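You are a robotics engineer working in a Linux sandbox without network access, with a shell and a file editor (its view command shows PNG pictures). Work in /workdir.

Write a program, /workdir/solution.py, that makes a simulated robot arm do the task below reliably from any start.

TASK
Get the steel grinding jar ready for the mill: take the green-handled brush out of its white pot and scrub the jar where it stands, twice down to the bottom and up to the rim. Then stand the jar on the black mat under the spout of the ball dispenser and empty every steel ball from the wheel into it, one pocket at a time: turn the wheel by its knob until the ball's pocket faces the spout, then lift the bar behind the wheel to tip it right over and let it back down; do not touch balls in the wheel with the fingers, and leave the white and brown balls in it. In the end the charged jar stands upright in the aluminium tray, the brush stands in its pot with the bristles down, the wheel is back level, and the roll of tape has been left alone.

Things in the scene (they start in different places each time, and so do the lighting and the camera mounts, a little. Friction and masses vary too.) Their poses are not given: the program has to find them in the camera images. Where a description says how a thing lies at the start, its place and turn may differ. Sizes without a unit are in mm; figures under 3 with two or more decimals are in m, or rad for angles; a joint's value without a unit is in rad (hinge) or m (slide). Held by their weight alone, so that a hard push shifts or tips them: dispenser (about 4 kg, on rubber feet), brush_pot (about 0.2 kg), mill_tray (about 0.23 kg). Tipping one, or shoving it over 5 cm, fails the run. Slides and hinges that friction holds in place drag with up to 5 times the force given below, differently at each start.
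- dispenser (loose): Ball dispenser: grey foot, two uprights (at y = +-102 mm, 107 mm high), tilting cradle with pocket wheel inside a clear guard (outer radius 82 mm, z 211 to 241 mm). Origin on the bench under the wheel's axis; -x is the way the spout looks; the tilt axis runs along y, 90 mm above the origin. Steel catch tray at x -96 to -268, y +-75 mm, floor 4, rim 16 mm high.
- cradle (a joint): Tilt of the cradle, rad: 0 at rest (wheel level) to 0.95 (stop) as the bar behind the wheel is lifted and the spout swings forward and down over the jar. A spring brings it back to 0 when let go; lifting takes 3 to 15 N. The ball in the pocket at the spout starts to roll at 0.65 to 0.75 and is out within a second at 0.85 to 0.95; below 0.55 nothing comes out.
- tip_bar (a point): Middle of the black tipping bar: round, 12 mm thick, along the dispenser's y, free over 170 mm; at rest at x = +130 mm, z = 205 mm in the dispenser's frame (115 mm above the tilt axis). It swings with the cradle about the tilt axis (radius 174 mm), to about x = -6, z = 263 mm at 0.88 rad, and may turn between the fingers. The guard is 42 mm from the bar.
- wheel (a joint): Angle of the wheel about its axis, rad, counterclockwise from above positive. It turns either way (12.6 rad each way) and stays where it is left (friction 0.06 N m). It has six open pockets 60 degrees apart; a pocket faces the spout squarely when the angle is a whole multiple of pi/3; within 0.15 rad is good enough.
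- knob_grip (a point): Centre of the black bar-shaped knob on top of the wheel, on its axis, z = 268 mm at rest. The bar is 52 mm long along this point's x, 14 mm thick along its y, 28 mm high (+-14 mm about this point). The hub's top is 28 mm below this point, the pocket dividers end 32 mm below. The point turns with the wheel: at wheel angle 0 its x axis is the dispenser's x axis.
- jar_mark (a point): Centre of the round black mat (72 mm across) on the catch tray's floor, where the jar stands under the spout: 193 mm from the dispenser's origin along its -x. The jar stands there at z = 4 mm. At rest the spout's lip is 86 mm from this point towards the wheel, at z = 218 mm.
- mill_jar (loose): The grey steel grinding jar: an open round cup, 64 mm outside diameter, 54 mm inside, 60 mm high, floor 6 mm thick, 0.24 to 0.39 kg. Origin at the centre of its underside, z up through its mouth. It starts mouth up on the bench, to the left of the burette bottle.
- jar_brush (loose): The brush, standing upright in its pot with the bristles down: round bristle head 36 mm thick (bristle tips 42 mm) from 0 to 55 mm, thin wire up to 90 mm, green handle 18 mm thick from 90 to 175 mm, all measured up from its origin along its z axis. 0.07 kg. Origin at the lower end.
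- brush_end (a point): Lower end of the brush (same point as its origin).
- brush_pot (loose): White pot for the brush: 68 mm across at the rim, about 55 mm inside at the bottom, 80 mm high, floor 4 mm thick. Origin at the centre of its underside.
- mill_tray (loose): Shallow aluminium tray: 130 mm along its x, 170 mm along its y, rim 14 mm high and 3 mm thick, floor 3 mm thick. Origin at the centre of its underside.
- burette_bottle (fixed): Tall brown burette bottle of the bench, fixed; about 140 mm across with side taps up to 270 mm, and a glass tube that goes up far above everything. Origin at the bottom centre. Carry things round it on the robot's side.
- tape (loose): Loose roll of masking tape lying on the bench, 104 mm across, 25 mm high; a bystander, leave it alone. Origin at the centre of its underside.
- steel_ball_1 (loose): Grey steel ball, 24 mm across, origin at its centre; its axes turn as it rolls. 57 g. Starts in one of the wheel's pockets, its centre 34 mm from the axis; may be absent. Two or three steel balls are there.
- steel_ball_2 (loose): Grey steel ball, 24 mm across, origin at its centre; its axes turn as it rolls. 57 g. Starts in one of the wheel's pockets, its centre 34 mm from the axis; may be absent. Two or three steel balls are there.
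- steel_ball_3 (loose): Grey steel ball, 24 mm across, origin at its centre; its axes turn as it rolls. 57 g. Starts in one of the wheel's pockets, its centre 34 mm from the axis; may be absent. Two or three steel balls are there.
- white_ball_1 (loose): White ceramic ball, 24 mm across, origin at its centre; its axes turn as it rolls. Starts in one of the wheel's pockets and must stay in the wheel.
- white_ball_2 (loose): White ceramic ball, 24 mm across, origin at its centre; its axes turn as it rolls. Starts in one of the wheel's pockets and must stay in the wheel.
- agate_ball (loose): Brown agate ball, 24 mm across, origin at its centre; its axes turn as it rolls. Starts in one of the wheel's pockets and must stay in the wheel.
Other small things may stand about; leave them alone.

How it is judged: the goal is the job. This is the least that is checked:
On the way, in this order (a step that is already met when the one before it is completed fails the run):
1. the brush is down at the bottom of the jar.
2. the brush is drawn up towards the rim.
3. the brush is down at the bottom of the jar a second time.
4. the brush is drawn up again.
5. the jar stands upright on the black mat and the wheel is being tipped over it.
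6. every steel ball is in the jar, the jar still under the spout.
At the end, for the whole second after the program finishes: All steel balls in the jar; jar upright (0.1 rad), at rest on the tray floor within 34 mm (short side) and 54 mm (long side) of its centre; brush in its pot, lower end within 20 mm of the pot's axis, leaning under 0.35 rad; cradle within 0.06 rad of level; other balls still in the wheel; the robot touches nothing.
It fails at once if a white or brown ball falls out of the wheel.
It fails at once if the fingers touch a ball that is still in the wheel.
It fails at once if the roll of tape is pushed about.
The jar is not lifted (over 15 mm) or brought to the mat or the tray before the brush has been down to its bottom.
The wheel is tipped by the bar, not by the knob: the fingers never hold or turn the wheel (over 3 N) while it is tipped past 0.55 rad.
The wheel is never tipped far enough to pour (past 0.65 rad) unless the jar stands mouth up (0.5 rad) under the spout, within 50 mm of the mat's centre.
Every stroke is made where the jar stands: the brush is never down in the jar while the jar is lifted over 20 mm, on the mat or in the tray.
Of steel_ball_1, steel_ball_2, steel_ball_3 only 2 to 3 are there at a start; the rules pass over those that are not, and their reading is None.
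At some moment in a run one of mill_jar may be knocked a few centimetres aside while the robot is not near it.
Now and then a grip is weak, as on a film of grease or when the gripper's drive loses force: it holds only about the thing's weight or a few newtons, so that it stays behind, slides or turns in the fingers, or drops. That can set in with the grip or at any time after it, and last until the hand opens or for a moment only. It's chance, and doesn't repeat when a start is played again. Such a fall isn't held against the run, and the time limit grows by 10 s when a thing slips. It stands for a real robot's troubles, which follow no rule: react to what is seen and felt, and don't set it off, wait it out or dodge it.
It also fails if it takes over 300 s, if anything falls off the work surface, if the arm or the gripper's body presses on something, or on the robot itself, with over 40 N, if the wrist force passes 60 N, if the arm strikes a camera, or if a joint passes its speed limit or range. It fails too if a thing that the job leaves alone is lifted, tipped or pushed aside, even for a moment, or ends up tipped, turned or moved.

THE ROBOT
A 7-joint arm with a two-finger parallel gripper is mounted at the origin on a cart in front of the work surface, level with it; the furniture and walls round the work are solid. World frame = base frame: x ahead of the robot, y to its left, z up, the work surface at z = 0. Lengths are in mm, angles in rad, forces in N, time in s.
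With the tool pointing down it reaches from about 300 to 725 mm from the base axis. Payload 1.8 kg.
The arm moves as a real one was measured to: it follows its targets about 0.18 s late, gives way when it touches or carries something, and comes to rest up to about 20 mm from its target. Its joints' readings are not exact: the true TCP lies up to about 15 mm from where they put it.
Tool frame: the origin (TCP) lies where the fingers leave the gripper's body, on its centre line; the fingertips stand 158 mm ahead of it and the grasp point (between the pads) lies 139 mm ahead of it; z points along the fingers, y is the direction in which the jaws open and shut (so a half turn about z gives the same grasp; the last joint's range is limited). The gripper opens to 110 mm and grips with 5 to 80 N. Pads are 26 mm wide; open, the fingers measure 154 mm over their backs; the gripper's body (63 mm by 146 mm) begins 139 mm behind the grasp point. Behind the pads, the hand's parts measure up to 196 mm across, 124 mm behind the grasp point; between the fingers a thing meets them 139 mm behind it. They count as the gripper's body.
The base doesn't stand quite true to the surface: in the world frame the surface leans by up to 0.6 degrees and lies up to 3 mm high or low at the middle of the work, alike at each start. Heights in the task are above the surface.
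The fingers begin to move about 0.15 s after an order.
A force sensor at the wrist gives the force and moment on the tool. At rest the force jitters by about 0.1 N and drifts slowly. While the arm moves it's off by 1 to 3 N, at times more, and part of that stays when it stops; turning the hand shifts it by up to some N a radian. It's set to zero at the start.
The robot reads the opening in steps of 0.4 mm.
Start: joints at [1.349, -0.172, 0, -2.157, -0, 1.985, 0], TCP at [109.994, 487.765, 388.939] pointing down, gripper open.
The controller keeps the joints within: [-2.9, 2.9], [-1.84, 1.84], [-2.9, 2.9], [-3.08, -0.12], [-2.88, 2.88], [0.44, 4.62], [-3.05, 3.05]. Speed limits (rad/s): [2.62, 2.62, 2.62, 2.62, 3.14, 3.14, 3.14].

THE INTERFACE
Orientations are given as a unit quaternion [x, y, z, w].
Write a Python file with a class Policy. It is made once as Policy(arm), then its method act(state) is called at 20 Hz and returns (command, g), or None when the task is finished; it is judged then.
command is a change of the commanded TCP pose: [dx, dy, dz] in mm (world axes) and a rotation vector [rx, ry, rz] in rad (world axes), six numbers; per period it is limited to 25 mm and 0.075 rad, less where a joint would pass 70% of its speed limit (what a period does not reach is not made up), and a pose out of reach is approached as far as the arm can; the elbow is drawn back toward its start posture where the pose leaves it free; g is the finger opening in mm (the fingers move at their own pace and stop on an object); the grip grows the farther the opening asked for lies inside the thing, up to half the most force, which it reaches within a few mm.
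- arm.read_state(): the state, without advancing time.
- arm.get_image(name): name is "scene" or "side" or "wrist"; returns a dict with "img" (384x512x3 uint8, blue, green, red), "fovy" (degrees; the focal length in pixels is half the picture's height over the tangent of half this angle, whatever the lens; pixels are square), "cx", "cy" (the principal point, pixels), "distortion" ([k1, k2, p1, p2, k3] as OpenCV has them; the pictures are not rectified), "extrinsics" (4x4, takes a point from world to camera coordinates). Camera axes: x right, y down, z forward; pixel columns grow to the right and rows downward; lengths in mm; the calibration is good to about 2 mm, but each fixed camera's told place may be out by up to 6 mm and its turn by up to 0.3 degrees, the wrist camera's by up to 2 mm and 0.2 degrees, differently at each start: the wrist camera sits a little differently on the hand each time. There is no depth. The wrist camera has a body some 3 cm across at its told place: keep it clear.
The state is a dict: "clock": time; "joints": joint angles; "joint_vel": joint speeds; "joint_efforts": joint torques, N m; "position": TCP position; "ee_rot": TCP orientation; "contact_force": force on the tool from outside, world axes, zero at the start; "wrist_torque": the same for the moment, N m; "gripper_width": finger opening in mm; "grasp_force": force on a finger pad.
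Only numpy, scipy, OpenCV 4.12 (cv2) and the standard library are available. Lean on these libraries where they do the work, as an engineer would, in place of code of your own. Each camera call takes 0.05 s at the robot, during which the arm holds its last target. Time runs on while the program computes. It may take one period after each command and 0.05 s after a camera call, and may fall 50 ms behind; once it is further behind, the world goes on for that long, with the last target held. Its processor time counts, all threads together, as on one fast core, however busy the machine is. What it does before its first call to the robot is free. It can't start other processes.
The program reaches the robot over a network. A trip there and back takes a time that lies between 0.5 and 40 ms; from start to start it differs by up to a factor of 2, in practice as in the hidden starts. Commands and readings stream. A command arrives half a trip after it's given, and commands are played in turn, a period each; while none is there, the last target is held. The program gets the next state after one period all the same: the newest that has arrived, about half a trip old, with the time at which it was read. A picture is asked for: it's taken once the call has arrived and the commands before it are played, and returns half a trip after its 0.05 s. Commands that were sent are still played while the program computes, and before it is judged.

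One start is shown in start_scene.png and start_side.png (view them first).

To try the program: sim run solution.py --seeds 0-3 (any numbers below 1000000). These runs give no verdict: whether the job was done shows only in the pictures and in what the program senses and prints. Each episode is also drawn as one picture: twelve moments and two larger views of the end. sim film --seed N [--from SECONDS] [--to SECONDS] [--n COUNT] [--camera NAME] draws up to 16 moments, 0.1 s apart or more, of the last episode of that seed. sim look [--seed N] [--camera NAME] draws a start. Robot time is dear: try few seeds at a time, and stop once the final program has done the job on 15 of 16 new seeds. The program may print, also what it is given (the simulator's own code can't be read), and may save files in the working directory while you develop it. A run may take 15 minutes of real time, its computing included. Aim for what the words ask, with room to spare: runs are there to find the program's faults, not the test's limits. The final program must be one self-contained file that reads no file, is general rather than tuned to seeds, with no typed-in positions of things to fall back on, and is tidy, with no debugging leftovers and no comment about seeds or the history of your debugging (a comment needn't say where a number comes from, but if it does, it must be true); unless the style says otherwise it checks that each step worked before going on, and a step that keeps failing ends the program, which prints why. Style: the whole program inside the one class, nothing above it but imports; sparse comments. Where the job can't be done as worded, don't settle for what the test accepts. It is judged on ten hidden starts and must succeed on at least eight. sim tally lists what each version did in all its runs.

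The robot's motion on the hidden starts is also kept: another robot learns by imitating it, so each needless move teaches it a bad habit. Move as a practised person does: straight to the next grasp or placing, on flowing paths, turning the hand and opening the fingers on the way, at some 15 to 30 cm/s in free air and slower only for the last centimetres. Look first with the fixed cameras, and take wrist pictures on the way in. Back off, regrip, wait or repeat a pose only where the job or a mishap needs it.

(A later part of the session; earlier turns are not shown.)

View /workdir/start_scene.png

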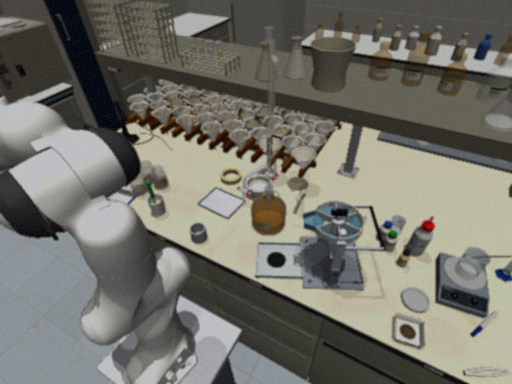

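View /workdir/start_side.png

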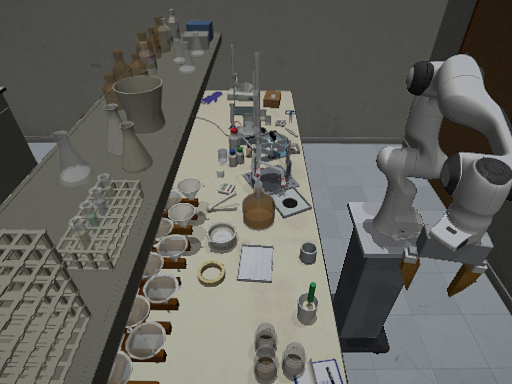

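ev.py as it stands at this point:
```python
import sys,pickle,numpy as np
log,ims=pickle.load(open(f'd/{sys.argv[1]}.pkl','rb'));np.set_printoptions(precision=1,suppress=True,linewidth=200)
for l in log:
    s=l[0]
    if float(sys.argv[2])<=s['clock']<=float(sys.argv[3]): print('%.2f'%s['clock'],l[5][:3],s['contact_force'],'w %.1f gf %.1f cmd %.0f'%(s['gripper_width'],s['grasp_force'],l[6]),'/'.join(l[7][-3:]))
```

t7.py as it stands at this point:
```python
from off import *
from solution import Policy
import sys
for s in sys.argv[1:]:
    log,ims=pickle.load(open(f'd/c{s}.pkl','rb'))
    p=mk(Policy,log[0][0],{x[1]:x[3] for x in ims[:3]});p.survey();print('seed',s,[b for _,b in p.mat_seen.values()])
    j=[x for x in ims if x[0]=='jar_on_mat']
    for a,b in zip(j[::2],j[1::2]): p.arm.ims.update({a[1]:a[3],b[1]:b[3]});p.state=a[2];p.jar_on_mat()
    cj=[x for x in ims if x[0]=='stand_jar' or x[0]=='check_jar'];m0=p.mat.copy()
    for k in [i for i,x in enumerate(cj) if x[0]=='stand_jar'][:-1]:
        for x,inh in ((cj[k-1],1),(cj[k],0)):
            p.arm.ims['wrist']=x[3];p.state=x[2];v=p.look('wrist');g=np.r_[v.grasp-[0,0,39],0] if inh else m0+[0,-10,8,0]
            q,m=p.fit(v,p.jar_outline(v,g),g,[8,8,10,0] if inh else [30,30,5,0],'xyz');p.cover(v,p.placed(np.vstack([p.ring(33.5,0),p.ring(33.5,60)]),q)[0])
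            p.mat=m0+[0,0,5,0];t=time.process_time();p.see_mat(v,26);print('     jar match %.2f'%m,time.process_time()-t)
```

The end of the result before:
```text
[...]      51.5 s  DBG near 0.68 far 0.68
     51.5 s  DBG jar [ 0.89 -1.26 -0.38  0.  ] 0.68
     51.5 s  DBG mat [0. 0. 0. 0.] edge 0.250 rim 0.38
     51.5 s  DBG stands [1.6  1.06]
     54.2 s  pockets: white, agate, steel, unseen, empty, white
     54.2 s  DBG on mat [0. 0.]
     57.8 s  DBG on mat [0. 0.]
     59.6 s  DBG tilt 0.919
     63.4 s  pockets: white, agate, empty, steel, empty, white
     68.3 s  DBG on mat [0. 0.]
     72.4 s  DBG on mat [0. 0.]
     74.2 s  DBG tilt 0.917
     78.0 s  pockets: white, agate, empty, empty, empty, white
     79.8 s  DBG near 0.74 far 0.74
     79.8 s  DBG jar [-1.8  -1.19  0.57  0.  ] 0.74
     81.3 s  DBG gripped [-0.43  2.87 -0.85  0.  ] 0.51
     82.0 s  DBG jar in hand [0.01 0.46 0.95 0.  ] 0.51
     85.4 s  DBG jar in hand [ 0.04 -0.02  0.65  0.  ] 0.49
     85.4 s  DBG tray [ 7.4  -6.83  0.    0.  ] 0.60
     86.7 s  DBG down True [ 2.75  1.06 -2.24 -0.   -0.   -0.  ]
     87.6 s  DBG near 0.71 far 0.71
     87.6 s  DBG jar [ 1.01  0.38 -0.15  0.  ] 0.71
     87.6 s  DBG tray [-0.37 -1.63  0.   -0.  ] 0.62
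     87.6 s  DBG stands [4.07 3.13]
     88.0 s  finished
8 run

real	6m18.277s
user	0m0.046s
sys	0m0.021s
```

```bash
cd /workdir; python3 - <<'E'
import pickle,cv2,numpy as np
o=[]
for s in (0,2,3,9,12,17,22,23,1,11,14,20):
    log,ims=pickle.load(open(f'd/c{s}.pkl','rb'));i=ims[-1][3]['img'][90:290,150:350];i=cv2.resize(i,(330,330));cv2.putText(i,str(s),(5,20),0,.7,(0,0,255),2);o.append(i)
log,ims=pickle.load(open(f'd/c0.pkl','rb'))
for x in ims:
    t=x[2]['clock']
    if 15<t<26 or 77<t<83:
        i=cv2.resize(x[3]['img'][60:384,94:418],(330,330));cv2.putText(i,'%s %.1f'%(x[0],t),(5,20),0,.7,(0,0,255),2);o.append(i)
while len(o)%6:o.append(o[0]*0)
cv2.imwrite('t.png',np.vstack([np.hstack(o[i:i+6]) for i in range(0,len(o),6)]))
E
python3 ev.py c0 18.6 20.4; python3 ev.py c0 79.2 80.2
```

View /workdir/t.png

```text
18.62 [ 405.8 -143.2   94. ] [-2.2  1.6 -3.3] w 60.1 gf 40.0 cmd 53 jar_to_mat/carry/move
18.68 [ 409.6 -152.9   92.8] [-1.   0.3 -2.7] w 60.1 gf 40.0 cmd 53 jar_to_mat/stand_jar/move
18.73 [ 413.4 -162.4   91.6] [-1.4  0.4 -2.9] w 60.1 gf 40.0 cmd 53 jar_to_mat/stand_jar/move
18.77 [ 417.2 -172.1   90.5] [-1.1  0.1 -1.8] w 60.1 gf 40.0 cmd 53 jar_to_mat/stand_jar/move
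18.82 [ 421.1 -181.8   89.6] [-1.7  2.2 -2.8] w 60.1 gf 40.0 cmd 53 jar_to_mat/stand_jar/move
18.88 [ 425.1 -191.5   89. ] [-1.3  1.3 -3.1] w 60.1 gf 40.0 cmd 53 stand_jar/arrive/wait
18.93 [ 428.9 -201.1   88.6] [-0.5 -0.3 -2.8] w 60.1 gf 40.0 cmd 53 stand_jar/arrive/wait
18.98 [ 432.3 -210.1   88.2] [-1.6 -0.6 -3.3] w 60.1 gf 40.0 cmd 53 stand_jar/arrive/wait
19.02 [ 435.2 -218.2   87.7] [-1.2 -1.2 -2.7] w 60.1 gf 40.0 cmd 53 stand_jar/arrive/wait
19.07 [ 437.4 -224.9   86.9] [-1.7 -1.2 -3.3] w 60.1 gf 40.0 cmd 53 check_jar/touch_down/move
19.18 [ 439.3 -233.2   84.6] [-1.6 -0.7 -2.5] w 60.1 gf 40.0 cmd 53 check_jar/touch_down/move
19.23 [ 439.4 -234.8   83.3] [-1.2 -2.  -2.3] w 60.1 gf 40.0 cmd 53 check_jar/touch_down/move
19.27 [ 439.5 -233.9   82.2] [-3.2 -1.3 -3.7] w 60.1 gf 40.0 cmd 53 check_jar/touch_down/move
19.32 [ 440.2 -230.6   81.6] [-1.8 -1.5 -3.2] w 60.1 gf 40.0 cmd 53 check_jar/touch_down/move
19.38 [ 441.7 -226.3   81.1] [-1.9 -0.3 -3.6] w 60.1 gf 40.0 cmd 53 check_jar/touch_down/move
19.43 [ 443.  -221.8   80.7] [-1.   0.9 -3.1] w 60.1 gf 40.0 cmd 53 check_jar/touch_down/move
19.48 [ 443.7 -217.9   80.1] [-1.2  1.1 -2.7] w 60.1 gf 40.0 cmd 53 check_jar/touch_down/move
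19.52 [ 443.5 -215.3   79.2] [-0.8  1.4 -2.4] w 60.1 gf 40.0 cmd 53 check_jar/touch_down/move
19.57 [ 442.6 -214.6   78. ] [-0.4  1.6 -2.4] w 60.1 gf 40.0 cmd 53 check_jar/touch_down/move
19.62 [ 441.1 -215.8   76.6] [-0.9  1.8 -2.5] w 60.1 gf 40.0 cmd 53 check_jar/touch_down/move
19.68 [ 439.2 -218.3   74.9] [-1.4  1.1 -3.3] w 60.1 gf 40.0 cmd 53 check_jar/touch_down/move
19.73 [ 437.  -221.4   73.1] [-1.9  0.3 -2.7] w 60.1 gf 40.0 cmd 53 check_jar/touch_down/move
19.77 [ 434.9 -224.5   71.4] [-1.6 -0.3 -2.7] w 60.1 gf 40.0 cmd 53 check_jar/touch_down/move
19.82 [ 433.  -226.8   69.6] [-2.3 -0.9 -3.1] w 60.1 gf 40.0 cmd 53 check_jar/touch_down/move
19.88 [ 431.7 -228.2   67.8] [-2.7 -1.1 -3.2] w 60.1 gf 40.0 cmd 53 check_jar/touch_down/move
19.93 [ 431.2 -228.3   65.7] [-2.3 -0.9 -2.2] w 60.1 gf 40.0 cmd 53 check_jar/touch_down/move
19.98 [ 431.7 -227.4   63.4] [-2.  -0.9 -2.4] w 60.1 gf 40.0 cmd 53 check_jar/touch_down/move
20.02 [ 432.9 -225.5   60.9] [-1.8 -0.3 -2.7] w 60.1 gf 40.0 cmd 53 check_jar/touch_down/wait
20.07 [ 434.6 -223.3   58.1] [-0.9  0.5 -3.1] w 60.1 gf 40.0 cmd 53 check_jar/touch_down/wait
20.12 [ 436.2 -221.    55. ] [-1.   0.1 -2.4] w 60.1 gf 40.0 cmd 53 check_jar/touch_down/wait
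20.18 [ 437.3 -219.3   51.8] [-1.1  0.3 -2.3] w 60.1 gf 40.0 cmd 53 check_jar/touch_down/wait
20.23 [ 437.9 -218.4   48.5] [-1.6  0.9 -3.1] w 60.1 gf 40.0 cmd 53 check_jar/touch_down/wait
20.27 [ 438.2 -218.5   45.7] [-1.6  0.8  3.5] w 60.1 gf 40.0 cmd 53 check_jar/touch_down/wait
20.32 [ 438.2 -219.3   44.5] [-1.1  1.8  3.5] w 59.7 gf 40.0 cmd 92 take_jar/release/wait
20.38 [ 438.1 -220.5   44.5] [-0.9  1.   1.1] w 59.7 gf 40.0 cmd 92 take_jar/release/wait
79.22 [ 438.8 -229.1   46.6] [-1.3  1.  -0.4] w 60.5 gf 40.0 cmd 53 jar_to_tray/carry/move
79.28 [ 438.8 -229.1   46.6] [-1.2  1.1  0.2] w 61.2 gf 21.4 cmd 53 jar_to_tray/carry/move
79.33 [ 438.8 -229.2   46.6] [-1.1  0.9  0.2] w 61.2 gf 19.1 cmd 53 jar_to_tray/carry/move
79.38 [ 438.7 -229.3   46.6] [-0.9  0.9  0.5] w 61.2 gf 18.9 cmd 53 jar_to_tray/carry/move
79.42 [ 438.7 -229.4   46.6] [-0.8  0.7 -0.5] w 61.2 gf 18.8 cmd 53 jar_to_tray/carry/move
79.47 [ 438.7 -229.5   46.7] [-1.4  0.9 -1.4] w 61.2 gf 18.8 cmd 53 jar_to_tray/carry/move
79.53 [ 438.8 -229.9   47.2] [-1.4  0.7 -1.6] w 61.2 gf 18.8 cmd 53 jar_to_tray/carry/move
79.58 [ 439.2 -230.5   48.2] [-1.8  1.  -1.8] w 61.2 gf 18.8 cmd 53 carry/arrive/wait
79.62 [ 439.8 -231.3   49.8] [-1.5 -0.1 -5. ] w 60.1 gf 40.0 cmd 53 carry/arrive/wait
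79.67 [ 440.2 -232.    52.1] [-1.4  0.5 -5.5] w 60.1 gf 40.0 cmd 53 carry/arrive/wait
79.72 [ 440.2 -232.4   55.5] [-1.7  0.  -5.7] w 60.1 gf 40.0 cmd 53 carry/arrive/wait
79.78 [ 439.8 -232.5   60.1] [-1.7 -0.5 -5. ] w 60.1 gf 40.0 cmd 53 carry/arrive/wait
79.83 [ 439.5 -232.6   66. ] [-1.5 -0.4 -5. ] w 60.1 gf 40.0 cmd 53 carry/arrive/wait
79.88 [ 439.4 -232.7   72.7] [-1.2  1.  -4.8] w 60.1 gf 40.0 cmd 53 check_jar/touch_down/move
79.97 [ 440.  -233.    86.5] [-0.5  1.1 -3.8] w 60.1 gf 40.0 cmd 53 check_jar/touch_down/move
80.03 [ 440.6 -233.2   92.2] [-2.1  0.9 -2.2] w 60.1 gf 40.0 cmd 53 check_jar/touch_down/move
80.08 [ 441.4 -233.5   94.9] [-0.9  0.  -0.1] w 60.1 gf 40.0 cmd 53 check_jar/touch_down/move
80.12 [ 441.  -233.3   93.6] [-0.7 -0.3 -0.8] w 60.1 gf 40.0 cmd 92 take_jar/release/wait
80.17 [ 439.7 -232.9   88.7] [-1.9 -0.2 -2.6] w 60.1 gf 40.0 cmd 92 take_jar/release/wait
```

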